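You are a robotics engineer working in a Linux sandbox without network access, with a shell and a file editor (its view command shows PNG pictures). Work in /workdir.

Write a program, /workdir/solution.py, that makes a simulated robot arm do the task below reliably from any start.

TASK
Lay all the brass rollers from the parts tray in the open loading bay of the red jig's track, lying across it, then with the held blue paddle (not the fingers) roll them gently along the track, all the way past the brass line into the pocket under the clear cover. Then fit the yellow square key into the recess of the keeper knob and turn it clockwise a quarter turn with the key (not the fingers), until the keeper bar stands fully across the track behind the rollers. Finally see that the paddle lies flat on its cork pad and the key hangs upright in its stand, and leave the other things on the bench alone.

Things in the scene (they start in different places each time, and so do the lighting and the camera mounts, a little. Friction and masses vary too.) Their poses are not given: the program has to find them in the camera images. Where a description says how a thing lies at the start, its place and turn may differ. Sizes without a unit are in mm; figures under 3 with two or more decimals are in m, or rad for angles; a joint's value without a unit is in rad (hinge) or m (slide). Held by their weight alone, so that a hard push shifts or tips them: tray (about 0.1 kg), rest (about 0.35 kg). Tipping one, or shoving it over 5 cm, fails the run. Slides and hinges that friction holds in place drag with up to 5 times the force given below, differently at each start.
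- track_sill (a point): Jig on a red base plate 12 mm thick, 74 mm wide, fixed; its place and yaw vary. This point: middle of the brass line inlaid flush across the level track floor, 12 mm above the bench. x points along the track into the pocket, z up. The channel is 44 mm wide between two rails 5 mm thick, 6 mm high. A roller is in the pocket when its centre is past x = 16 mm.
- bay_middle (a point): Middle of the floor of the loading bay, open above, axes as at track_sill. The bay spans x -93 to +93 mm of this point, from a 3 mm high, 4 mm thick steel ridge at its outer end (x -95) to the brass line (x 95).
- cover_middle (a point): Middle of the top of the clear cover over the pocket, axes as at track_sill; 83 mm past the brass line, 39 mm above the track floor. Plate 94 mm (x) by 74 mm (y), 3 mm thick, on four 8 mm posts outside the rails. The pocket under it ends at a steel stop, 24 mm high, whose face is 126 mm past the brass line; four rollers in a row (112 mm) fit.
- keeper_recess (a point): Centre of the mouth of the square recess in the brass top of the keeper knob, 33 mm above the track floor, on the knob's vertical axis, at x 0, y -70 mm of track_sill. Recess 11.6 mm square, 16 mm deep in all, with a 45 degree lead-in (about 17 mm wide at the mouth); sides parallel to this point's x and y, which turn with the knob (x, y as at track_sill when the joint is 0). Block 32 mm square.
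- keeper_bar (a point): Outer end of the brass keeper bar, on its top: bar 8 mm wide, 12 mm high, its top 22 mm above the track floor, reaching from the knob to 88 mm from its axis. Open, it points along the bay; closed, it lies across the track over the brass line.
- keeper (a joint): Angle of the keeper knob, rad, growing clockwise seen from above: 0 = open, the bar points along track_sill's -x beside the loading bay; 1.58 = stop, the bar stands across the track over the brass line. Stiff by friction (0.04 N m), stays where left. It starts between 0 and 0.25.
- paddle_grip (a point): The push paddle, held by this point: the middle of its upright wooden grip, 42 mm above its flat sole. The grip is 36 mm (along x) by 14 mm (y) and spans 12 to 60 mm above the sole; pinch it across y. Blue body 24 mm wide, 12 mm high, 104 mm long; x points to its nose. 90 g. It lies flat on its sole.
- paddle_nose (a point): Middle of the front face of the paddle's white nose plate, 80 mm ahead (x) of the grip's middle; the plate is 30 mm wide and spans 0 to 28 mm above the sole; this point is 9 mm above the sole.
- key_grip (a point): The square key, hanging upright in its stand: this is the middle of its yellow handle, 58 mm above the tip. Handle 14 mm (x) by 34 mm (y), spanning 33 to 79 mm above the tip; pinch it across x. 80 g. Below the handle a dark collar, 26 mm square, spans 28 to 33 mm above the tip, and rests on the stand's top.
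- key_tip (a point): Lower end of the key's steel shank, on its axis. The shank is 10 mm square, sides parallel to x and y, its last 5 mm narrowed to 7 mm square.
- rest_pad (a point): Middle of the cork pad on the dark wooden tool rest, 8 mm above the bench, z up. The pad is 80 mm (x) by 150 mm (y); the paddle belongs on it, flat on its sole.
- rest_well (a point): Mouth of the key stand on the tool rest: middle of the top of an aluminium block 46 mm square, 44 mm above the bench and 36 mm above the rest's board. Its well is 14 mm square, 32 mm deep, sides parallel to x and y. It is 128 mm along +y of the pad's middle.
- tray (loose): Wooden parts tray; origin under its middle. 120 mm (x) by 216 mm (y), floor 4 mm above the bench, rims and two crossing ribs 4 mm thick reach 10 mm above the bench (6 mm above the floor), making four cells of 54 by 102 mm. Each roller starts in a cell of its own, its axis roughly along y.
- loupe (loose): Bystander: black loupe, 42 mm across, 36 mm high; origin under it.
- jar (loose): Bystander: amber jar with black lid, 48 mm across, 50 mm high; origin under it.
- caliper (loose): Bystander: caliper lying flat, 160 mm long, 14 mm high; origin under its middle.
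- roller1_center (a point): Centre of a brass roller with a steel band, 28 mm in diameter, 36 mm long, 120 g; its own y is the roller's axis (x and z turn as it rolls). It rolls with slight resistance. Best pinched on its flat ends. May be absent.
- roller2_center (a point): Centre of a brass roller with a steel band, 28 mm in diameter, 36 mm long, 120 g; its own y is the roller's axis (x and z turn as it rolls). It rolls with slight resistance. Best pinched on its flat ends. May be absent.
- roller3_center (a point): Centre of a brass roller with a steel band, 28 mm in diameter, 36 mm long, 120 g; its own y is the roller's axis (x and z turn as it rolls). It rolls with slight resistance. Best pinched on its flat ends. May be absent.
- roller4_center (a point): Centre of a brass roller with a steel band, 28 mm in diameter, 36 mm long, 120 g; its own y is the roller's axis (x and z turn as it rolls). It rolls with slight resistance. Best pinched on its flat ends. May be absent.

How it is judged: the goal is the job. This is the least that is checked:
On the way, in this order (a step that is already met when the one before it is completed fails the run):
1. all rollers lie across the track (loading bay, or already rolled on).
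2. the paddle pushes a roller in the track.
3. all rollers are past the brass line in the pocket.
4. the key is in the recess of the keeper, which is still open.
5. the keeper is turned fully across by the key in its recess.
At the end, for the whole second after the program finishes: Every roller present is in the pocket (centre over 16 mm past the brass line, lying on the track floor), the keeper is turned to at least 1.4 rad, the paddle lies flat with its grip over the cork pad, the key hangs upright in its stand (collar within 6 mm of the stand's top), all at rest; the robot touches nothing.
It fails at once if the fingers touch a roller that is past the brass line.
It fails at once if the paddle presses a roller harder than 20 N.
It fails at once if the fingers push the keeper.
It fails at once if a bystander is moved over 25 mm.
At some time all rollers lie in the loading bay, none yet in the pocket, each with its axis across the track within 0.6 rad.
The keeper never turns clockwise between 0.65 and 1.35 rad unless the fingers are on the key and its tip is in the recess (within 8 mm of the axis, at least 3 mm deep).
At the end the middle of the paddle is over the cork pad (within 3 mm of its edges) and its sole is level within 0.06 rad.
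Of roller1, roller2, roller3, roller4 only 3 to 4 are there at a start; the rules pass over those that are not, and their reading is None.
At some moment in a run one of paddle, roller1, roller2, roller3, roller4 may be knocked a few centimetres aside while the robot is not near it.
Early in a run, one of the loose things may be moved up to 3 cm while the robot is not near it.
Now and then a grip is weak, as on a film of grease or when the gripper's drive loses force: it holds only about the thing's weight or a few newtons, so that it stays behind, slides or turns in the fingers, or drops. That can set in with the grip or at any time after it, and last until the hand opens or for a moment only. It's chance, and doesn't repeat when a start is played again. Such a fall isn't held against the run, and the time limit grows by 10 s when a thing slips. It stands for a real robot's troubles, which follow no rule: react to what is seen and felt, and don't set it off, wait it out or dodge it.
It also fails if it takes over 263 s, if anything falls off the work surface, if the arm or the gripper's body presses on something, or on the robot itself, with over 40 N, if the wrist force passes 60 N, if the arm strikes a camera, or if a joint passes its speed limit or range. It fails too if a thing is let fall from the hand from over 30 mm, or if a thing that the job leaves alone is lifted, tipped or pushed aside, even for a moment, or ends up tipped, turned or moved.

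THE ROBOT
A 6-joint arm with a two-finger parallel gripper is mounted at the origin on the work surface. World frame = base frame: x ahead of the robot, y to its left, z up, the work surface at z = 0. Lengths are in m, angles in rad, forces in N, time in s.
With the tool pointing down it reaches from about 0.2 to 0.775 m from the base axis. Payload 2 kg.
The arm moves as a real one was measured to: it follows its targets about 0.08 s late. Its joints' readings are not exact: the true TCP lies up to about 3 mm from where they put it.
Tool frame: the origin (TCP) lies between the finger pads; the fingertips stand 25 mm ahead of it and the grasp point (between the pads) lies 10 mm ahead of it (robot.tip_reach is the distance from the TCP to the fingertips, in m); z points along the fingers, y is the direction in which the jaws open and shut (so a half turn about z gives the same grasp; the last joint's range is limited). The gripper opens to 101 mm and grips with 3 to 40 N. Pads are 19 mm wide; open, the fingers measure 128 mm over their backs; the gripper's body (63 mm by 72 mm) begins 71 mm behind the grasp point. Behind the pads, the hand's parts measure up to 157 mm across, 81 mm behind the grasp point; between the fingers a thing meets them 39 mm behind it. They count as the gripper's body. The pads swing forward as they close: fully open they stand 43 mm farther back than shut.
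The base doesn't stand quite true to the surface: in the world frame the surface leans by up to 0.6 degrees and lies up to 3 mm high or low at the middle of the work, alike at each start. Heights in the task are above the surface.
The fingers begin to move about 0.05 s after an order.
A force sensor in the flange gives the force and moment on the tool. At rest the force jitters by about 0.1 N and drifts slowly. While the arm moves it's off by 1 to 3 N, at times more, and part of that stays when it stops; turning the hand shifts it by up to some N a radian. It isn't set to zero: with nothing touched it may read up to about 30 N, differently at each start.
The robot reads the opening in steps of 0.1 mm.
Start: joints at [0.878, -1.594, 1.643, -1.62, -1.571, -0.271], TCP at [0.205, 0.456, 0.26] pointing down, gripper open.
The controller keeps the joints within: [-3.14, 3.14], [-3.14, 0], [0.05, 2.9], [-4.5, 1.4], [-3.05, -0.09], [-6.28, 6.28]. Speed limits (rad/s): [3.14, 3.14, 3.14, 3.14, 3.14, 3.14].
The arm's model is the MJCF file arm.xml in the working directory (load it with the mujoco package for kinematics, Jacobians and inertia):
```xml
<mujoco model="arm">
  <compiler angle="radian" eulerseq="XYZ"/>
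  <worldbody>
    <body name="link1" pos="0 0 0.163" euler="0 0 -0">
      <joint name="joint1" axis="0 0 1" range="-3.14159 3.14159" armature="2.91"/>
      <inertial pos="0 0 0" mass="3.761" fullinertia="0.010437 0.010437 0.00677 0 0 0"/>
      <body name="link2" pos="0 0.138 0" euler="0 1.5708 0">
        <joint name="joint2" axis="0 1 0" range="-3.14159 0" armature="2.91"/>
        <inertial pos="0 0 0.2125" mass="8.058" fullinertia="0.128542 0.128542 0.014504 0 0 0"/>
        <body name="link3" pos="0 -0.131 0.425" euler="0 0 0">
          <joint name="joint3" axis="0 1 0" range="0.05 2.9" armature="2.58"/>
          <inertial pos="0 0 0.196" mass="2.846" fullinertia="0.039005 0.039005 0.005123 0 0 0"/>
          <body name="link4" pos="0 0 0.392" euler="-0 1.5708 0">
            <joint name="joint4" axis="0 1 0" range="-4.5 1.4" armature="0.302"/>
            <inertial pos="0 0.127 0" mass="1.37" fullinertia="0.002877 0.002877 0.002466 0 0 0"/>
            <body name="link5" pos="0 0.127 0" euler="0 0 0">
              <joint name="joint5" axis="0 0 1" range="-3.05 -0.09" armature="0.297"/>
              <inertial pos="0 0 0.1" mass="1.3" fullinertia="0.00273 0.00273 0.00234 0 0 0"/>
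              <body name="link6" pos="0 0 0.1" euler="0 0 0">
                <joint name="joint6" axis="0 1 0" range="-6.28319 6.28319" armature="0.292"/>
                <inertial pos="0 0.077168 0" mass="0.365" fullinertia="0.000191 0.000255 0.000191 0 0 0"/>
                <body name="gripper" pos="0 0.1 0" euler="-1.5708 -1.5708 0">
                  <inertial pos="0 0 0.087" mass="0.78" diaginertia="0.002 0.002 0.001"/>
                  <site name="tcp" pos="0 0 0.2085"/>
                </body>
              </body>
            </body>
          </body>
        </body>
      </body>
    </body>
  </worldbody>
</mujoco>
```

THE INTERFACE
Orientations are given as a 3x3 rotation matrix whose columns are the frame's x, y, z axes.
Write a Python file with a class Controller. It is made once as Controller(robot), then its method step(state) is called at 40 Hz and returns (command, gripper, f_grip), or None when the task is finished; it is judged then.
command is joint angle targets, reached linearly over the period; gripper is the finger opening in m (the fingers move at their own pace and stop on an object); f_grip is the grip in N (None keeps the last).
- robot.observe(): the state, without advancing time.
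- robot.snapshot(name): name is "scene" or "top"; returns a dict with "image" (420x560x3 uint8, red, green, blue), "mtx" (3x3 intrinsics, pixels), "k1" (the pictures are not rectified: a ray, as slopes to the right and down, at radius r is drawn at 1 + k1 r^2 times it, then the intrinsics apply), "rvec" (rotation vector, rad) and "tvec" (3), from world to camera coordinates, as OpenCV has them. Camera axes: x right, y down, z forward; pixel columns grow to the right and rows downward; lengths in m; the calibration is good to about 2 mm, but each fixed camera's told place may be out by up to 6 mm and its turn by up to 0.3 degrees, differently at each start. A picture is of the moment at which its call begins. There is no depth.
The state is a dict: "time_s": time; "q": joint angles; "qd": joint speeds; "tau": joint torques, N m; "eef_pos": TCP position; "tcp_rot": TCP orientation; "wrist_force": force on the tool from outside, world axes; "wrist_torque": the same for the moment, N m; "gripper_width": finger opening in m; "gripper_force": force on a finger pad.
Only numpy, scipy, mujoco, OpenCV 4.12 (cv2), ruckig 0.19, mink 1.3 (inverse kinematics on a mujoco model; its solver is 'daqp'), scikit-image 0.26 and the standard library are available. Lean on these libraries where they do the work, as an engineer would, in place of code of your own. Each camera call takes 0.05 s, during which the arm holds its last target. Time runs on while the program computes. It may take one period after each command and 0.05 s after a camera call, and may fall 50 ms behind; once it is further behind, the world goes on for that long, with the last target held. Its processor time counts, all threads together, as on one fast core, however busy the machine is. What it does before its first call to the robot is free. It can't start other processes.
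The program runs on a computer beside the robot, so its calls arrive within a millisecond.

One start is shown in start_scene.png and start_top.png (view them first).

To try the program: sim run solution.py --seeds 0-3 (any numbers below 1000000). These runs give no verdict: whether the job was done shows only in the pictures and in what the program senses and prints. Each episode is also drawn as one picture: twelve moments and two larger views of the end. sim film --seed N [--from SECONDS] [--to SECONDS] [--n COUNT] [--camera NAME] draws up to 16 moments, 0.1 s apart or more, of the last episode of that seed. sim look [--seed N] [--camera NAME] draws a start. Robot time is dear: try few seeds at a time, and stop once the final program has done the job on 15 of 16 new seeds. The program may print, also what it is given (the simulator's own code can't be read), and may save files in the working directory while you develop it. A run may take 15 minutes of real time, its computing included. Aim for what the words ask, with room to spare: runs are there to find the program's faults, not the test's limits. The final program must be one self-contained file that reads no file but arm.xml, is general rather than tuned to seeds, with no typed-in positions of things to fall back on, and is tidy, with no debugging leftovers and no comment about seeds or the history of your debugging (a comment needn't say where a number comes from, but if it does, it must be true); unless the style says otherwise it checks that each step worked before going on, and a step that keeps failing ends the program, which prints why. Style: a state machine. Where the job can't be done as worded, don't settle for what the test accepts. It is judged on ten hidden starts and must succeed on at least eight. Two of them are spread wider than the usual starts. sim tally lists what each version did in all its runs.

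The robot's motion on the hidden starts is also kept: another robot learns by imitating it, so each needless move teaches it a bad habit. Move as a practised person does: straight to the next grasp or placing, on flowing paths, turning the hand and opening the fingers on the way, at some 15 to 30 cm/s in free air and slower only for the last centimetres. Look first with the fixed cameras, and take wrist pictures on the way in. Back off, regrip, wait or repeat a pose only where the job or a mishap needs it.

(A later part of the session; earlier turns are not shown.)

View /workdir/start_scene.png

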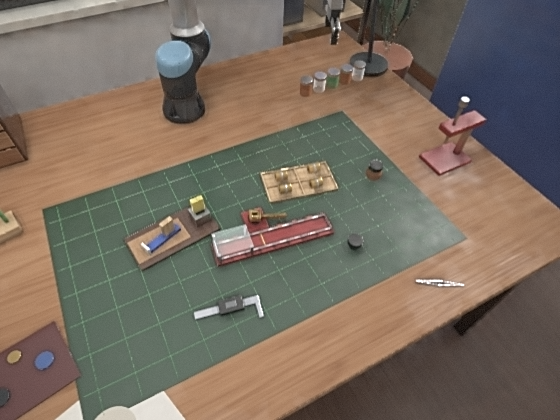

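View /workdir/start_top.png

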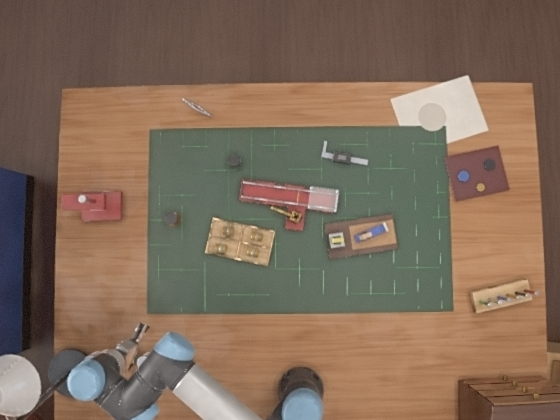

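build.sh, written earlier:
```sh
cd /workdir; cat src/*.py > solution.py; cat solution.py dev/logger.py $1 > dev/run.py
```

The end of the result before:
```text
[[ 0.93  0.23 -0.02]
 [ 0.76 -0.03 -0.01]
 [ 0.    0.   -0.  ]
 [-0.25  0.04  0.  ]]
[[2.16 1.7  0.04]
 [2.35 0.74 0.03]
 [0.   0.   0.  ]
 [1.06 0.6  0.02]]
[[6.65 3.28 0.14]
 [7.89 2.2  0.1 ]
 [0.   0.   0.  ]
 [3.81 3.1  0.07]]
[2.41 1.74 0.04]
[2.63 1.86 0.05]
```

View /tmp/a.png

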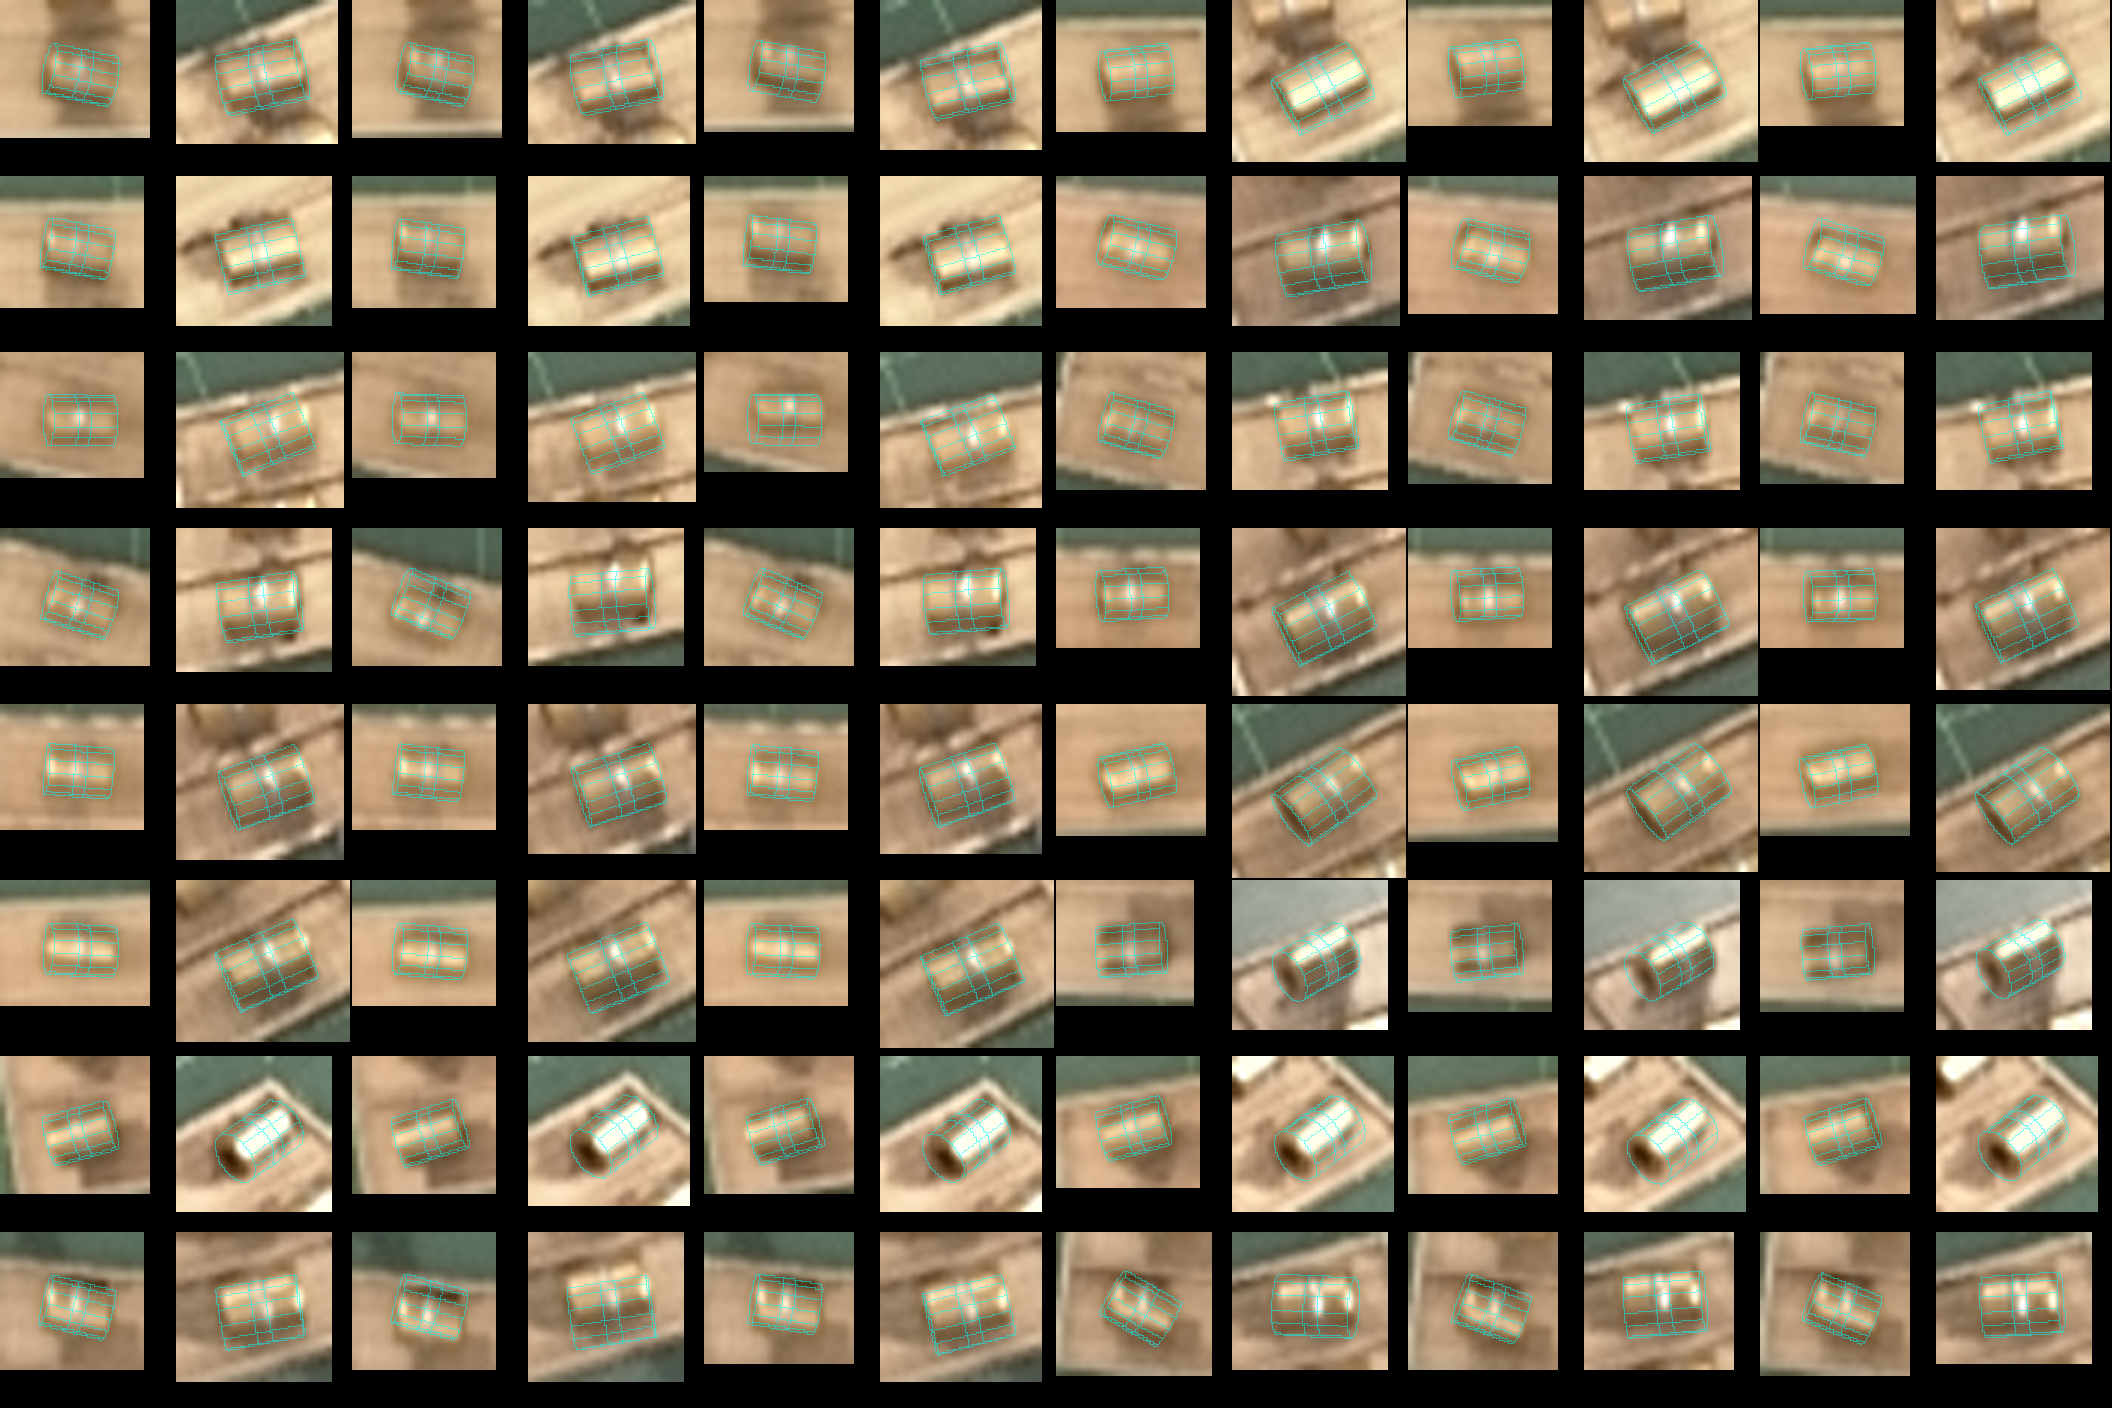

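```bash
cd /workdir; sed -i "s/trays.pkl/trays2.pkl/; s/(('all',list(range(48))),('Y,Cb',list(range(16))+list(range(32,48))))/(('all',list(range(48))),('Y,Cb',list(range(16))+list(range(32,48))))/; s/f\[d.min(0)>.008\]/f[d.min(0)>.012]/; s/for lam in (3,30)/for lam in (1,10)/" dev/t11.py; dev/py dev/t11.py
```

```text
all 1 [0.33 0.4  0.6  0.65 0.65 0.68] 2.247443445399693 [-0.68 -0.57 -0.25 -0.23  0.61  0.66] [7.51 0.23] [2.63 0.07]
[[[0.11, -0.2, 0.55, -0.48], [0.7, -0.26, -0.85, 0.97], [0.04, -0.51, -0.12, 0.03], [-0.13, -0.07, -0.27, 0.48]], [[-1.59, -1.78, -0.83, -0.84], [-0.27, -0.07, 0.51, -0.19], [1.03, 1.47, 1.89, 0.59], [-0.93, -0.14, 1.25, -0.12]], [[0.8, 1.55, 2.16, 2.19], [-1.69, -1.07, -0.01, 1.42], [-2.84, -2.75, -1.91, 0.61], [0.49, -0.03, -0.52, 1.59]]] -3.687301006007899
all 10 [0.13 0.17 0.32 0.36 0.43 0.45] 1.3993368156928419 [-0.74 -0.72 -0.59 -0.57 -0.05 -0.01] [7.51 0.23] [2.61 0.07]
[[[0.12, 0.01, 0.18, -0.17], [0.33, -0.26, -0.39, 0.45], [0.23, -0.23, -0.28, 0.12], [-0.15, -0.19, 0.01, 0.22]], [[-0.91, -0.92, -0.55, -0.41], [-0.19, -0.1, 0.15, -0.07], [0.47, 0.61, 0.77, 0.3], [-0.07, 0.17, 0.57, 0.2]], [[0.5, 0.78, 1.05, 1.17], [-0.77, -0.5, 0.0, 0.71], [-1.5, -1.35, -0.82, 0.31], [-0.04, -0.12, -0.09, 0.68]]] -2.3922521636279517
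Y,Cb 1 [0.49 0.55 0.56 0.61 0.62 0.63] 2.129662734719976 [-0.66 -0.59 -0.39 -0.37  0.49  0.52] [7.51 0.23] [2.61 0.07]
[[[0.18, -0.16, 0.5, -0.43], [0.71, -0.45, -0.61, 0.81], [0.0, -0.45, -0.14, 0.06], [-0.13, -0.11, -0.21, 0.45]], [[2.15, 2.76, 3.11, 2.29], [-1.92, -1.2, -0.13, 1.15], [-3.8, -3.71, -2.78, 0.22], [0.91, 0.14, -0.78, 1.6]]] -3.6310768871292245
Y,Cb 10 [0.1  0.12 0.22 0.24 0.24 0.25] 1.2845510077098736 [-0.59 -0.57 -0.51 -0.5  -0.    0.02] [7.51 0.23] [2.54 0.07]
[[[0.19, -0.03, 0.13, -0.13], [0.31, -0.29, -0.33, 0.43], [0.16, -0.19, -0.3, 0.07], [-0.11, -0.21, 0.05, 0.24]], [[1.21, 1.34, 1.32, 1.11], [-0.74, -0.49, -0.06, 0.58], [-1.99, -1.77, -1.09, 0.23], [-0.05, -0.14, -0.14, 0.68]]] -2.3545291608699324
```

```bash
cd /workdir; cat >> dev/t11.py <<'E'
cols=list(range(48));w=train(sets,cols,10);ims=[]
for s,d in zip(sets,D):
    P,N,E=test([s],cols,w)
    if N[0]>-.75 or min(P)<.45:
        print(s[0],np.round(P,2),N);C=Camera.__new__(Camera);C.__dict__=d[1];ims.append(overlay(C,d[2],[(ROLLER,T) for T in d[-1]],4,25))
sheet(ims,4,'/tmp/a.png')
E
sed -i 's/for lam in (1,10)/for lam in ()/' dev/t11.py; dev/py dev/t11.py
```

View /tmp/a.png

```text
0 [0.53 0.17 0.4 ] [np.float64(-1.1689084970571568)]
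0 [0.53 0.21 0.36] [np.float64(-1.1901684503635934)]
11 [1.63 2.01 1.52 1.65] [np.float64(-0.7286539017335758)]
11 [1.68 2.06 1.52 1.67] [np.float64(-0.7169412091823011)]
16 [2.05 1.57 1.55 1.8 ] [np.float64(-0.43437504625131473)]
16 [2.05 1.58 1.57 1.83] [np.float64(-0.4317011139077025)]
21 [1.25 1.42 1.66] [np.float64(-0.7388549161732614)]
```

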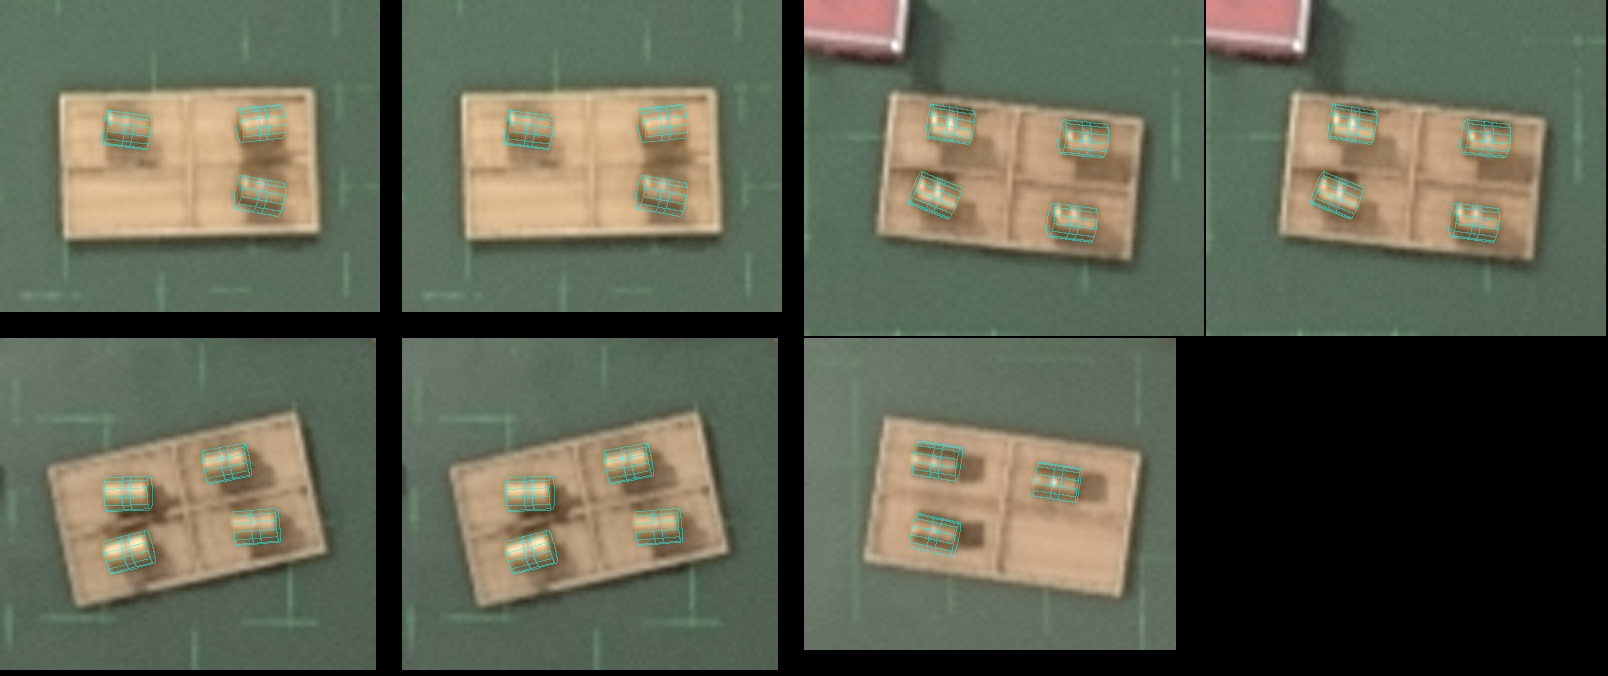

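```bash
cd /workdir; cat > dev/t13.py <<'E'
from util import *
ims=[]
for f in runs()[:2]:
    for S,L in replay(load(f)):
        if L['held'] in('key','paddle') and L['cur'] in('push','insert_key'):
            v=S.views['scene'];H=ARM.hand(L['q']);sh={'key':KEY,'paddle':PADDLE}[L['held']];it=[(sh,H@L['grasp']),(pads(L['w']),H)]
            ims+=[overlay(v.camera,v.rgb,it+[(linkage(L['w']),H)],7,5)[-330:]]
            c=v.camera.project(apply(H,(0,0,-.02))).astype(int);ims.append(cv2.resize(v.rgb[c[1]-22:c[1]+22,c[0]-30:c[0]+22],None,fx=7,fy=7,interpolation=cv2.INTER_CUBIC))
sheet(ims,6,'/tmp/a.png')
E
dev/py dev/t13.py
```

View /tmp/a.png

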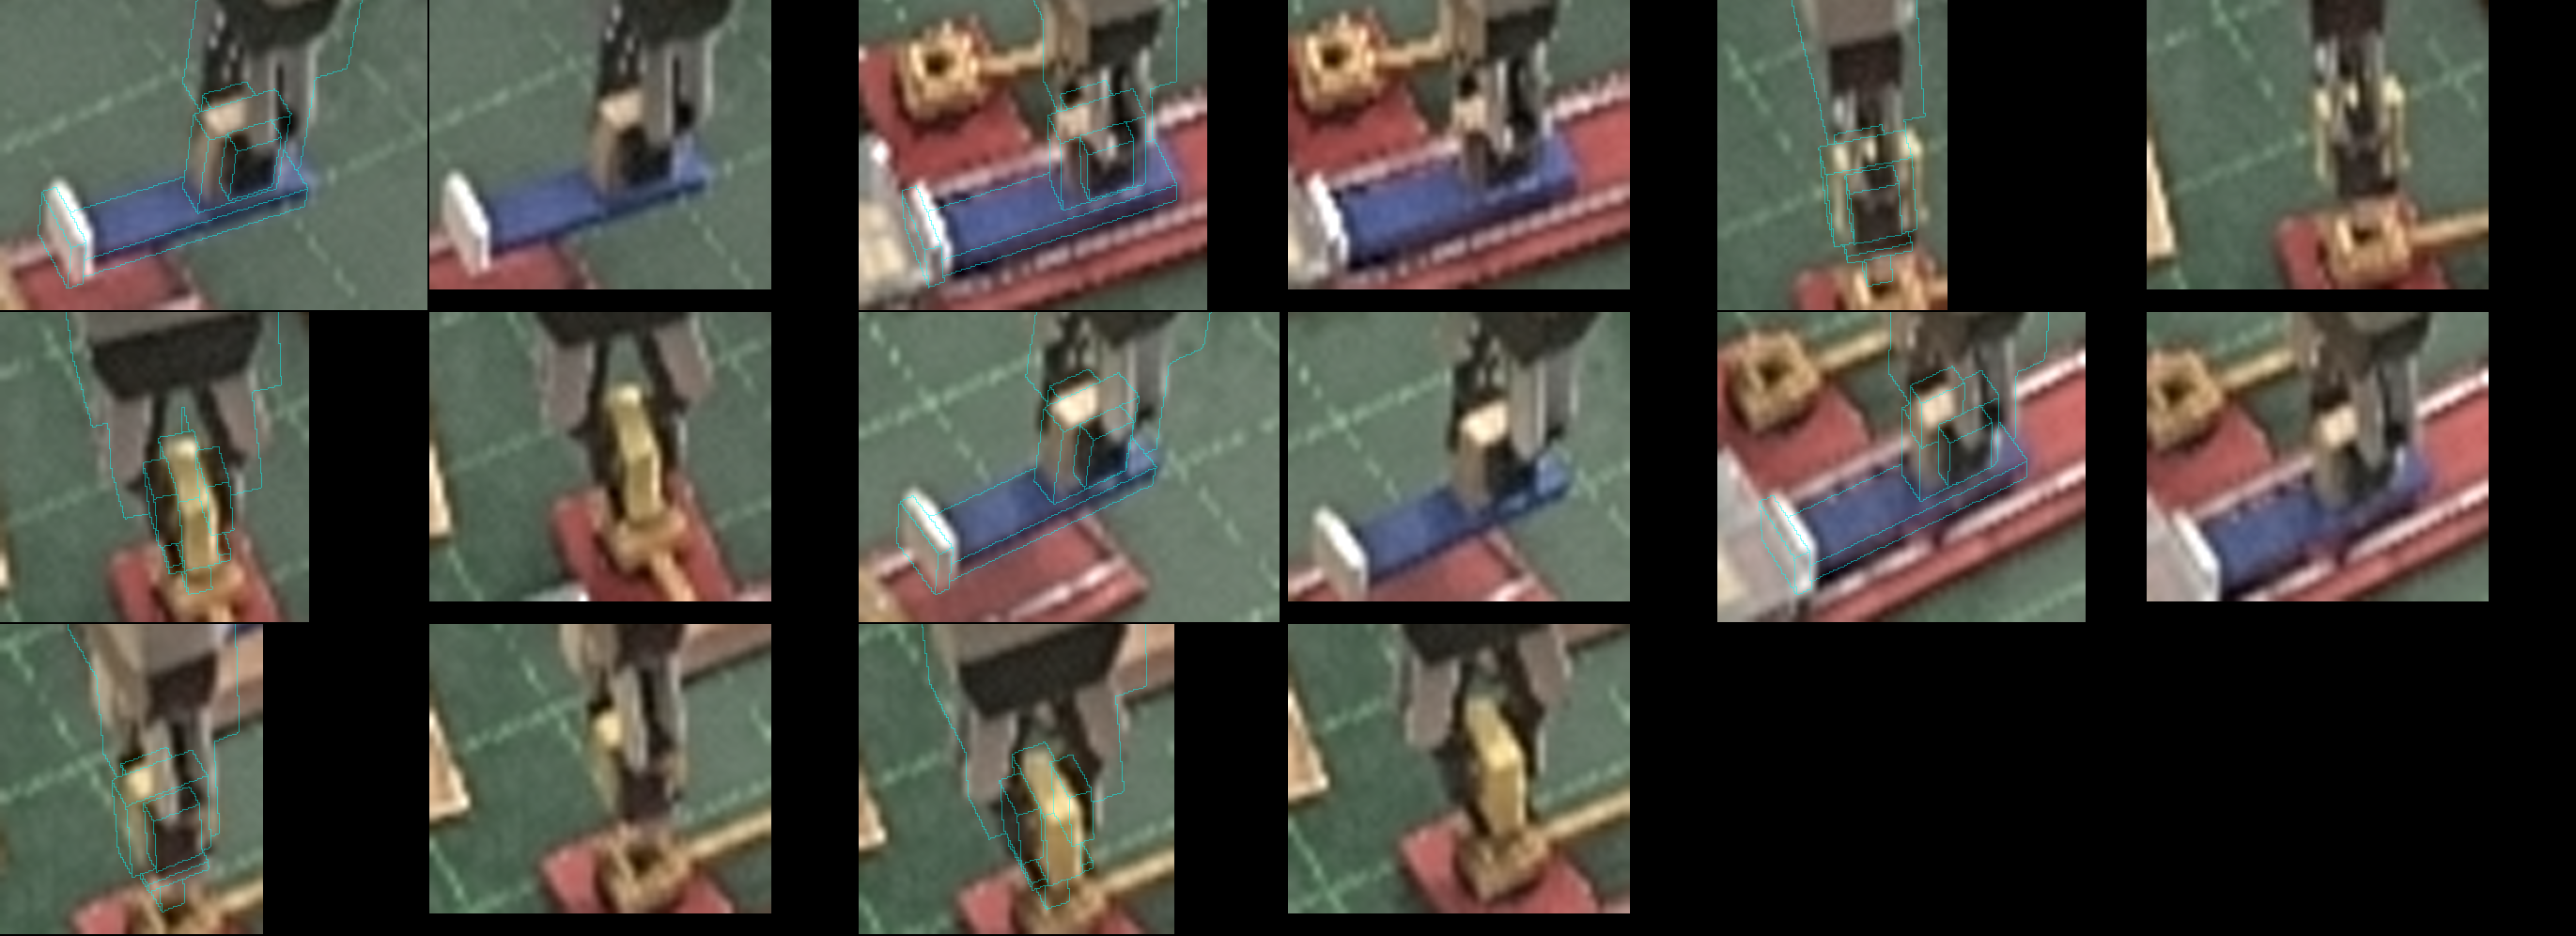

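```bash
cd /workdir; python - <<'E'
p='src/1_base.py';s=open(p).read()
a=s.index('class View:');b=s.index('def grid(')
s=s[:a]+'''def outline(camera, items):
    return (draw(camera, items, (0, 0, *camera.size), 1) > 0).astype(np.uint8)


class Sight:
    """Which pixels of a camera the robot leaves free: free_but_pads counts the finger pads as free too."""

    def __init__(self, camera, arm, q, width):
        self.camera, self.hand, self.width = camera, arm.hand(q), width
        robot = outline(camera, [(linkage(width), self.hand)])
        for name, *ends, radius in arm.CAPSULES:
            ends = apply(arm.link(name), ends)
            thickness = 2 * radius * camera.focal[0] / apply(camera.T, ends)[:, 2].min()
            cv2.line(robot, *camera.project(ends).round().astype(int).tolist(), 1, int(thickness) + 1)
        self.free_but_pads = 1 - robot
        self.free = 1 - cv2.dilate(robot | outline(camera, [(pads(width), self.hand)]), np.ones((3, 3)))

    def around(self, point, radius):
        """The square of pixels that covers this radius around the point."""
        u, v = self.camera.project(point).round().astype(int)
        r = int(radius * self.camera.focal[0] / np.linalg.norm(point - self.camera.place)) + 1
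        return np.s_[max(v - r, 0):v + r + 1, max(u - r, 0):u + r + 1]

    def shows(self, point, radius):
        square = self.free[self.around(point, radius)]
        return bool(square.size and square.all())


class View(Sight):
    """One picture: raw holds it as brightness, redness and blueness, and image the same, less sharpened."""

    def __init__(self, camera, rgb, arm, q, width):
        super().__init__(camera, arm, q, width)
        self.raw = luma_chroma(rgb)
        self.image = np.dstack([blur(self.raw[..., 0], 0.7), self.raw[..., 1:]])

    def sample(self, layer, points):
        """A layer of this picture, read at a grid of points."""
        return cv2.remap(layer, self.camera.project(points).astype(np.float32), None, cv2.INTER_LINEAR)


'''+s[b:]
s=s.replace('''        self.correct(np.zeros(6))

    def correct''','''        self.size = shot["image"].shape[1::-1]
        self.correct(np.zeros(6))

    def correct''')
s=s.replace("size, margin = view.free.shape[::-1], 7","size, margin = self.camera.size, 7")
s=s.replace('''        self.labels = np.arange''','''        self.boxes = [(p.corners.min(0), p.corners.max(0)) for p in parts]
        self.labels = np.arange''')
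s=s.replace('''STAND_PART = box(-23, 23, 105, 151, 0, 36, GREY, 2)
STAND = Shape(STAND_PART)
REST = Shape(box(-60, 60, -77, 157, -8, -1, WALNUT), box(-40, 40, -75, 75, -1, 0, CORK, 1), STAND_PART)''','''REST = Shape(box(-60, 60, -77, 157, -8, -1, WALNUT), box(-40, 40, -75, 75, -1, 0, CORK, 1),
             box(-23, 23, 105, 151, 0, 36, GREY, 2))''')
s=s.replace('''KEY_HEAD = box(-13, 13, -13, 13, -30, -25, DARK, 4), box(-7, 7, -17, 17, -25, 21, YELLOW, 5)
KEY = Shape(box(-5, 5, -5, 5, -58, -30, STEEL, 3), *KEY_HEAD)
SEATED_KEY = Shape(*KEY_HEAD)''','''KEY_HANDLE, KEY_COLLAR = box(-7, 7, -17, 17, -25, 21, YELLOW, 5), box(-13, 13, -13, 13, -30, -25, DARK, 4)
KEY = Shape(box(-5, 5, -5, 5, -58, -30, STEEL, 4), KEY_COLLAR, KEY_HANDLE)
SEATED_KEY = Shape(KEY_COLLAR, KEY_HANDLE)''')
s=s.replace('''PADDLE_BODY = box(-30, 74, -12, 12, -42, -30, BLUE, 4)
PADDLE = Shape(PADDLE_BODY, box(74, 80, -15, 15, -42, -14, WHITE, 5), box(-18, 18, -7, 7, -30, 18, WOOD, 5))''','''PADDLE = Shape(box(-30, 74, -12, 12, -42, -30, BLUE, 4), box(74, 80, -15, 15, -42, -14, WHITE, 5),
               box(-18, 18, -7, 7, -30, 18, WOOD, 5))''')
s=s.replace('''RADIUS = 0.014                  # of a roller
KEEPER_STOP = 1.58
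''','''MOUTH = pose(z=0.091)           # the key with its tip at the recess's mouth, from the keeper
RECESS_DEPTH, WELL_DEPTH = 0.016, 0.028  # how far the key's tip goes in
RADIUS = 0.014                  # of a roller
NOSE, SOLE = 0.080, 0.042       # of the paddle, ahead of and below its grip
KEEPER_STOP = 1.58


@dataclass(frozen=True)
class Kind:
    """A kind of thing that the robot picks up."""
    name: str
    shape: Shape
    axis: int           # the axis that the jaws should close along
    widths: tuple       # along each axis, where it is pinched
    depth: float        # how far the fingertips reach past its origin
    force: float
    colour: tuple = ()  # the colour that tells it from everything else
    tint: object = None  # how much a (redness, blueness) looks like that colour, from 0 to 1


A_ROLLER = Kind("roller", ROLLER, 1, (0.028, 0.036, 0.028), 0.005, 20)
THE_PADDLE = Kind("paddle", PADDLE, 1, (0.036, 0.014), 0.015, 35, BLUE,
                  lambda r, b: np.clip(np.minimum(b - 2, 2 * b + r) / 20, 0, 1))
THE_KEY = Kind("key", KEY, 0, (0.014, 0.034), 0.015, 40, YELLOW,
               lambda r, b: np.clip(np.minimum(-b - r - 6, -b - 12) / 14, 0, 1))
''')
s=s.replace('''class Arm:
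''','''def hand_points(opening):
    """Points over the outside of the fingers and the gripper's body, in the hand's frame."""
    w, tip = opening / 2, -tip_reach(opening)
    rings = [(0.0095, (w, w + 0.006, w + 0.012), tip + z) for z in (0, 0.012)]
    rings += [(0.012, (w + 0.005, w + 0.014, w + 0.022), tip + z) for z in (0.026, 0.04, 0.055)]
    rings += [(0.031, (0, 0.018, 0.036), z) for z in (0.061, 0.09, 0.13)]
    return np.array([(x, side * y, z) for half, ys, z in rings for x in (-half, 0, half) for y in ys for side in (1, -1)])


class Arm:
''')
s=s.replace('''(0, 0, 0.392), 0.044), ("link4", (0, -0.03, 0), (0, 0.127, 0), 0.046),
                ("link5", (0, 0, -0.03), (0, 0, 0.1), 0.046), ("link6", (0, -0.03, 0), (0, 0.1, 0), 0.046))''','''(0, 0, 0.392), 0.043), ("link4", (0, -0.035, 0), (0, 0.127, 0), 0.045),
                ("link5", (0, 0, -0.035), (0, 0, 0.1), 0.045), ("link6", (0, -0.035, 0), (0, 0.1, 0), 0.045))''')
s=s.replace('''    def solve(self, q, goal):''','''    def solve(self, q, goal):''')
open(p,'w').write(s)
E
cat > src/2_scene.py <<'E'
# ---------------------------------------------------------------- telling things by their looks

class RollerPattern:
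    """Scores places and turns in the top view for a lying roller: two yellow halves either side of a grey band."""

    CELL, HALF = 0.003, 9
    YAWS = np.arange(12) * np.pi / 12
    ALONG, ACROSS = (0, 7, 14, 22), (0, 6, 12, 19)
    # Weights of brightness, redness and blueness at those distances (mm) from the centre, fitted to labelled pictures.
    WEIGHTS = np.array([
        [[.12, .01, .18, -.17], [.33, -.26, -.39, .45], [.23, -.23, -.28, .12], [-.15, -.19, .01, .22]],
        [[-.91, -.92, -.55, -.41], [-.19, -.10, .15, -.07], [.47, .61, .77, .30], [-.07, .17, .57, .20]],
        [[.50, .78, 1.05, 1.17], [-.77, -.50, 0, .71], [-1.5, -1.35, -.82, .31], [-.04, -.12, -.09, .68]]])

    def __init__(self):
        x, y = np.meshgrid(*[np.arange(-self.HALF, self.HALF + 1) * self.CELL / MM] * 2)
        weights = self.WEIGHTS - self.WEIGHTS.mean((1, 2), keepdims=True)
        self.kernels = []
        for yaw in self.YAWS:
            across, along = abs(x * np.cos(yaw) + y * np.sin(yaw)), abs(y * np.cos(yaw) - x * np.sin(yaw))
            spots = np.array([[np.exp(-((across - a) / 3.5) ** 2 - ((along - b) / 4) ** 2) for a in self.ACROSS]
                              for b in self.ALONG])
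            spots /= spots.sum((2, 3), keepdims=True)
            self.kernels.append(np.float32(np.einsum("cij,ijuv->uvc", weights, spots)))

    def scores(self, view, centre, reach):
        """The points within reach of the centre, their colours, and their scores for each turn."""
        xs, ys = (c + np.arange(-n, n + 1) * self.CELL
                  for c, n in zip(centre, np.int32(np.divide(reach, self.CELL)) + self.HALF))
        points = grid(xs, ys, centre[2])
        image = view.sample(view.raw, points)
        inner = np.s_[self.HALF:-self.HALF, self.HALF:-self.HALF]
        return points[inner], image[inner], np.array([cv2.matchTemplate(image, k, cv2.TM_CCORR) for k in self.kernels])

    def peak(self, points, scores):
        """The place and turn that the scores, those of one roller, centre on."""
        weights = np.exp(6 * (scores - scores.max()))
        weights /= weights.sum()
        return np.einsum("kij,ijc->c", weights, points), np.angle(weights.sum((1, 2)) @ np.exp(2j * self.YAWS)) / 2


def brassiness(image):
    """High on brass, low on the red jig, the rest's board and the green mat."""
    return -image[..., 2] - 0.4 * image[..., 1]


def row_of_rollers(filled):
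    """The centres of the rollers that best cover a profile (1 on a roller, 0 off it), with one sample to the mm."""
    gain = np.convolve(filled - 0.5, np.ones(27), "valid") - 1
    best = [(0.0, ())] * 27
    for i, g in enumerate(gain):
        total, centres = best[-27]
        best.append(max(best[-1], (total + g, centres + (i + 13,))))
    return list(best[-1][1])


def likeness(view, kind, T, context=()):
    """How well the thing's telling colour, drawn at T, agrees with the picture, from 0 to 1."""
    rows, columns = view.around(T[:3, 3], 0.1)
    image, free = view.image[rows, columns], view.free[rows, columns]
    window = (columns.start, rows.start, columns.start + free.shape[1], rows.start + free.shape[0])
    coloured = np.zeros(256, np.float32)
    coloured[1:len(kind.shape.faces) + 1] = np.abs(kind.shape.colours - luma_chroma(kind.colour)).sum(1) < 1
    drawn = coloured[draw(view.camera, [(kind.shape, T), *context], window, 2)]
    drawn = blur(cv2.resize(drawn, free.shape[::-1], interpolation=cv2.INTER_AREA), 1.2) * free
    seen = kind.tint(image[..., 1], image[..., 2]) * free
    return float((drawn * seen).sum() / np.sqrt((drawn ** 2).sum() * (seen ** 2).sum() + 1))


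def fit_free(views, shape, T):
    """Fits all six freedoms of a pose to two views."""
    def moved(p):
        return rigid(shift=T[:3, 3] + p[:3]) @ rigid(p[3:]) @ rigid(shift=-T[:3, 3]) @ T

    p, explained = fit(views, lambda p: [(shape, moved(p))], (1.5 * MM,) * 3 + (0.04,) * 3, FROM_NEAR + FROM_CLOSE)
    return moved(p), explained


# ---------------------------------------------------------------- what is where

class Failure(Exception):
    """The job can't go on."""


@dataclass(eq=False)
class LooseRoller:
    """A roller outside the track, with squares of the pictures that it was found in."""
    T: np.ndarray
    looks: dict
    sure: bool = True


class Scene:
    """What the robot believes about the bench, kept up to date from the cameras."""

    ANCHORS = {"jig": [(-0.15, 0, 0), (0.1, 0, 0), (0, -0.07, 0.02)],
               "rest": [(0, -0.04, 0), (0, 0.128, 0.03)], "tray": [(0, -0.08, 0.01), (0, 0.08, 0.01)]}
    TRACK = np.arange(-190, 128) * MM

    def __init__(self, arm):
        self.arm = arm
        paddle_smear = Shape(box(-16, 16, -50, 50, 0, 1, BLUE_ON_CORK, 3))
        self.templates = {"jig": Template([(JIG, pose()), (KEEPER, KNOB @ pose(yaw=-0.12))], 0.012),
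                          "rest": Template([(REST, pose()), (SEATED_KEY, WELL), (paddle_smear, pose())], 0.008),
                          "tray": Template([(TRAY, pose())], 0.0)}
        self.pattern = RollerPattern()
        self.cameras, self.views, self.first_views = {}, {}, {}
        self.cap_sightings, self.fixture_sightings, self.first_poses = [], [], {}
        self.calibration = np.zeros(21)  # corrections: six for each camera, three for each fixture
        self.jig = self.rest = self.tray = self.paddle = self.key = self.q = None
        self.rest_shift = pose()
        self.keeper = 0.0
        self.count, self.loose, self.track = 0, [], []

    def update(self, shots, q, width):
        self.q = q
        for name, shot in shots.items():
            camera = self.cameras.setdefault(name, Camera(shot))
            self.views[name] = View(camera, shot["image"], self.arm, q, width)

    def showing(self, T, points, radius):
        """The views in which the robot hides nothing around these points of the frame T."""
        return [view for view in self.views.values() if all(view.shows(p, radius) for p in apply(T, points))]

    # -- calibration

    def sight_cap(self):
        """Notes where each camera draws the wrist's cap."""
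        T = self.arm.cap(self.q)
        middle = apply(T, (0, 0, 0.35))
        for name, view in self.views.items():
            camera = view.camera
            pixel, across = camera.project(middle), camera.T[:2, :3]
            if min(*pixel, *(camera.size - pixel)) < 30:
                continue
            p, _ = fit([view], lambda p: [(CAP, rigid(shift=p @ across) @ T)], (1.2 * MM,) * 2,
                       FROM_FAR if len(self.cap_sightings) < 3 else FROM_CLOSE,
                       mask=lambda v: np.ones_like(v.free), channels=(CHROMA,))
            self.cap_sightings.append((name, middle, camera.project(middle + p @ across)))

    def calibrate(self):
        """Corrects both cameras so that they agree with the arm on the cap and with each other on the fixtures."""
        self.sight_cap()
        caps = {name: [np.array(column) for column in zip(*(s[1:] for s in self.cap_sightings if s[0] == name))]
                for name in self.cameras}

        def placed(x):
            for camera, correction in zip(self.cameras.values(), x[:12].reshape(2, 6)):
                camera.correct(correction)
            return {name: nudged(T, *p) for (name, T), p in zip(self.first_poses.items(), x[12:].reshape(3, 3))}

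        def residuals(x):
            poses = placed(x)
            out = [x[:12] / np.tile([0.0015] * 3 + [0.003] * 3, 2)]
            for name, thing, pixels in self.fixture_sightings:
                drawn = self.cameras[name].project(apply(poses[thing], self.ANCHORS[thing]))
                out.append((drawn - pixels).ravel() / 0.17)
            for name, sightings in caps.items():
                if sightings:
                    out.append((self.cameras[name].project(sightings[0]) - sightings[1]).ravel() / 0.25)
            return np.concatenate(out)

        top = self.cameras["top"]
        things = [self.tray, self.paddle, self.key, *(roller.T for roller in self.loose)]
        pixels = [top.project(T[:3, 3]) for T in things]
        self.calibration = least_squares(residuals, self.calibration, loss="soft_l1", f_scale=2.0, x_scale=0.003,
                                         max_nfev=6, ftol=1e-3).x
        poses = placed(self.calibration)
        self.jig, self.rest = poses["jig"], poses["rest"] @ self.rest_shift
        for T, pixel in zip(things, pixels):
            T[:3, 3] = top.point_at(pixel, T[2, 3])

    # -- the fixtures

    def discover(self):
        """Finds everything in the first pair of pictures."""
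        top = self.views["top"]
        self.first_views = dict(self.views)
        for name, shape in (("jig", JIG), ("rest", REST), ("tray", TRAY)):
            setattr(self, name, self.find_fixture(name, shape))
        self.key = self.rest @ WELL
        self.paddle = self.search(THE_PADDLE, [top], upright=True)
        if self.paddle is None:
            raise Failure("the paddle is not to be seen")
        self.read_keeper([top])
        for name in self.ANCHORS:
            for camera, view in self.views.items():
                T = self.fit_fixture(name, [view], FROM_NEAR if view is top else FROM_FAR)
                self.fixture_sightings.append((camera, name, view.camera.project(apply(T, self.ANCHORS[name]))))
                self.first_poses.setdefault(name, T)
        self.calibrate()
        self.key = self.rest @ WELL
        self.read_keeper([top])
        self.loose = self.rollers_in_tray(4)
        self.count = len(self.loose)
        if self.count < 3:
            raise Failure(f"only {self.count} rollers are to be seen in the tray")

    def find_fixture(self, name, shape):
        score, T = self.templates[name].find(self.views["top"])
        if score < 0.4:
            raise Failure(f"the {name} is not to be seen")
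        return fit_flat([self.views["top"]], shape, T, FROM_FAR[:5])[0]

    def fit_fixture(self, name, views, blurs):
        T = getattr(self, name)
        parts = {"jig": [(JIG, pose()), (KEEPER, KNOB @ pose(yaw=-self.keeper))], "tray": [(TRAY, pose())],
                 "rest": [(REST, pose()), (SEATED_KEY, WELL), (PADDLE, inverse(self.rest) @ self.paddle)]}[name]
        p, _ = fit(views, lambda p: [(shape, nudged(T, *p) @ U) for shape, U in parts], (1.5 * MM, 1.5 * MM, 0.012), blurs)
        return nudged(T, *p)

    def follow_rest(self):
        """Takes note if the rest, with the key in it, has been shifted."""
        views = self.showing(self.rest @ WELL, [(0, 0, -0.02)], 0.03)
        if views:
            T = self.fit_fixture("rest", views, FROM_FAR)
            if apart(T @ WELL, self.rest @ WELL) > 0.003:
                shift = inverse(self.rest) @ T
                self.key = T @ inverse(self.rest) @ self.key
                self.rest_shift, self.rest = self.rest_shift @ shift, T

    def knob(self, angle=None):
        return self.jig @ KNOB @ pose(yaw=-(self.keeper if angle is None else angle))

    def read_keeper(self, views=None):
        """Finds the direction in which brass leaves the knob, and then fits the keeper's angle."""
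        views = views or self.showing(self.knob(), [(-0.04, 0, 0.02), (-0.07, 0, 0.02)], 0.006)
        if not views:
            return
        angles = np.arange(-0.05, 1.66, 0.04)
        rays = np.array([apply(self.knob(a), [(-r, 0, 0.02) for r in np.arange(0.027, 0.047, 0.003)]) for a in angles])
        guess = angles[sum(brassiness(v.sample(v.image, rays)).mean(1) for v in views).argmax()]
        views = views[:1]
        p, _ = fit(views, lambda p: [(JIG, self.jig), (KEEPER, self.knob(guess + p[0]))], (0.02,), FROM_NEAR)
        self.keeper = float(np.clip(guess + p[0], 0, KEEPER_STOP))

    def floor_at(self, point):
        x, y, _ = apply(inverse(self.jig), point)
        if (-0.196 < x < 0.134 and abs(y) < 0.037) or (abs(x) < 0.03 and -0.111 < y < 0):
            return 0.012
        x, y, _ = apply(inverse(self.rest), point)
        if abs(x) < 0.06 and -0.077 < y < 0.157:
            return 0.008
        x, y, _ = apply(inverse(self.tray), point)
        return 0.004 if abs(x) < 0.06 and abs(y) < 0.108 else 0.0

    def blocked_behind_bay(self, tail):
        """Whether anything but the green mat shows between the jig's outer end and this x."""
        top, xs = self.views["top"], np.arange(tail - 0.012, -0.21, 0.003)
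        if not len(xs):
            return False
        points = apply(self.jig, grid(xs, np.arange(-0.021, 0.022, 0.003), 0.02))
        return bool((top.sample(top.image, points)[..., 1] > -3).sum() > 5)

    # -- rollers in the track

    def track_hue(self, view):
        points = apply(self.jig, grid(self.TRACK, (-0.01, -0.006, 0.006, 0.01), 0.02))
        colour = view.sample(view.image, points).mean(0)
        return np.arctan2(-colour[:, 2], colour[:, 1])

    def track_places(self, name):
        """Where along the track this camera sees rollers, or None if the robot is in the way."""
        view = self.views[name]
        if not view.sample(view.free, apply(self.jig, grid(self.TRACK[::5], (-0.012, 0.012), 0.02))).all():
            return None
        floor = np.median(self.track_hue(self.first_views[name]))
        return self.TRACK[row_of_rollers(np.clip((self.track_hue(view) - floor) / 0.55, 0, 1))]

    def read_track(self):
        """Updates the rollers in the track (poses from the jig) if the top camera sees all of it."""
        top, places = self.views["top"], self.track_places("top")
        if places is None:
            return False
        self.track = [pose(x, 0, RADIUS) for x in places]
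        for k, local in enumerate(self.track):
            if local[0, 3] < 0:
                T = self.jig @ local
                points, _, scores = self.pattern.scores(top, T[:3, 3], (0.004, 0.004))
                T = pose(*T[:3, 3], self.pattern.peak(points, scores / 15)[1])
                neighbours = [(ROLLER, self.jig @ U) for U in self.track if 0 < apart(U, local) < 0.045]
                seen = inverse(self.jig) @ fit_flat([top], ROLLER, T, FROM_CLOSE, neighbours)[0]
                self.track[k] = pose(local[0, 3], seen[1, 3], RADIUS, wrap(heading(seen), np.pi))
        return True

    def crooked(self):
        """The rollers in the bay that lie askew or on a rail, and that the fingers may still touch."""
        return [T for T in self.track if T[0, 3] < -0.016 and (abs(T[1, 3]) > 0.008 or abs(heading(T)) > 0.4)]

    def pocketed(self, places=None):
        places = [T[0, 3] for T in self.track] if places is None else places
        return len(places) >= self.count and min(places) > (0.016 if self.keeper > 1.4 else 0.021)

    def free_slot(self):
        """A place along the bay for one more roller."""
        slots = np.r_[-45:-171:-1, -44:-21] * MM
        room = np.min([np.abs(slots - T[0, 3]) for T in self.track] + [np.full_like(slots, 0.0335)], axis=0)
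        return slots[room.argmax()]

    # -- rollers elsewhere

    def loose_roller(self, T):
        squares = {name: view.around(T[:3, 3], 0.02) for name, view in self.views.items() if view.shows(T[:3, 3], 0.02)}
        return LooseRoller(T, {name: (square, self.views[name].image[square][..., 0]) for name, square in squares.items()})

    def unchanged(self, roller):
        """Whether a camera sees the roller just as it did before."""
        return any(self.views[name].free[square].all()
                   and np.corrcoef(self.views[name].image[square][..., 0].ravel(), before.ravel())[0, 1] > 0.8
                   for name, (square, before) in roller.looks.items())

    def rollers_in_tray(self, most):
        """The rollers that the top view shows in the tray, even if that has been shifted a little."""
        top = self.views["top"]
        reach = np.abs(apply(self.tray, TRAY.corners) - self.tray[:3, 3]).max(0)[:2] + 0.025
        points, image, scores = self.pattern.scores(top, np.r_[self.tray[:2, 3], 0.022], reach)
        wood = (image[..., 1] > 5) & (image[..., 2] < -0.45 * image[..., 1])
        wood = cv2.morphologyEx(np.uint8(wood), cv2.MORPH_CLOSE, np.ones((7, 7))) & top.sample(top.free, points)
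        near = np.all(np.abs(apply(inverse(self.tray), points)[..., :2]) < (0.075, 0.12), axis=-1)
        allowed = near & (cv2.erode(wood, cv2.getStructuringElement(cv2.MORPH_ELLIPSE, (9, 9))) > 0)
        allowed &= top.sample(cv2.erode(top.free, np.ones((13, 13))), points) > 0
        if not allowed.any():
            return []
        scores *= allowed * 10 / np.median(image[..., 0][allowed])
        found, least = [], max(1.9, 0.6 * scores.max())
        while len(found) < most and scores.max() > least:
            _, i, j = np.unravel_index(scores.argmax(), scores.shape)
            distance = np.linalg.norm(points - points[i, j], axis=-1)
            point, yaw = self.pattern.peak(points, scores * (distance < 0.015))
            scores *= distance > 0.026
            rough = pose(*top.camera.point_at(top.camera.project(point), 0.004 + RADIUS), yaw)
            T, _ = fit_flat(self.showing(rough, [(0, 0, 0)], 0.015), ROLLER, rough, FROM_CLOSE)
            # The fit tends to take in the roller's shadow, so the pattern has an equal say across the axis.
            found.append(self.loose_roller(T @ pose((inverse(T) @ rough)[0, 3] / 2)))
        return found

    def stray_rollers(self, most):
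        """Rollers that have turned up outside the tray and the track: new patches of brass in the top view."""
        top, first = self.views["top"], self.first_views["top"]
        points = grid(np.arange(0.18, 0.9, 0.003), np.arange(-0.6, 0.6, 0.003), 0.02)
        known = [(KEEPER, self.knob()), (TRAY, self.tray), (KEY, self.key), (PADDLE, self.paddle)]
        known += [(ROLLER, T) for T in self.roller_poses()]
        allowed = top.free & first.free & (1 - cv2.dilate(outline(top.camera, known), np.ones((3, 3))))
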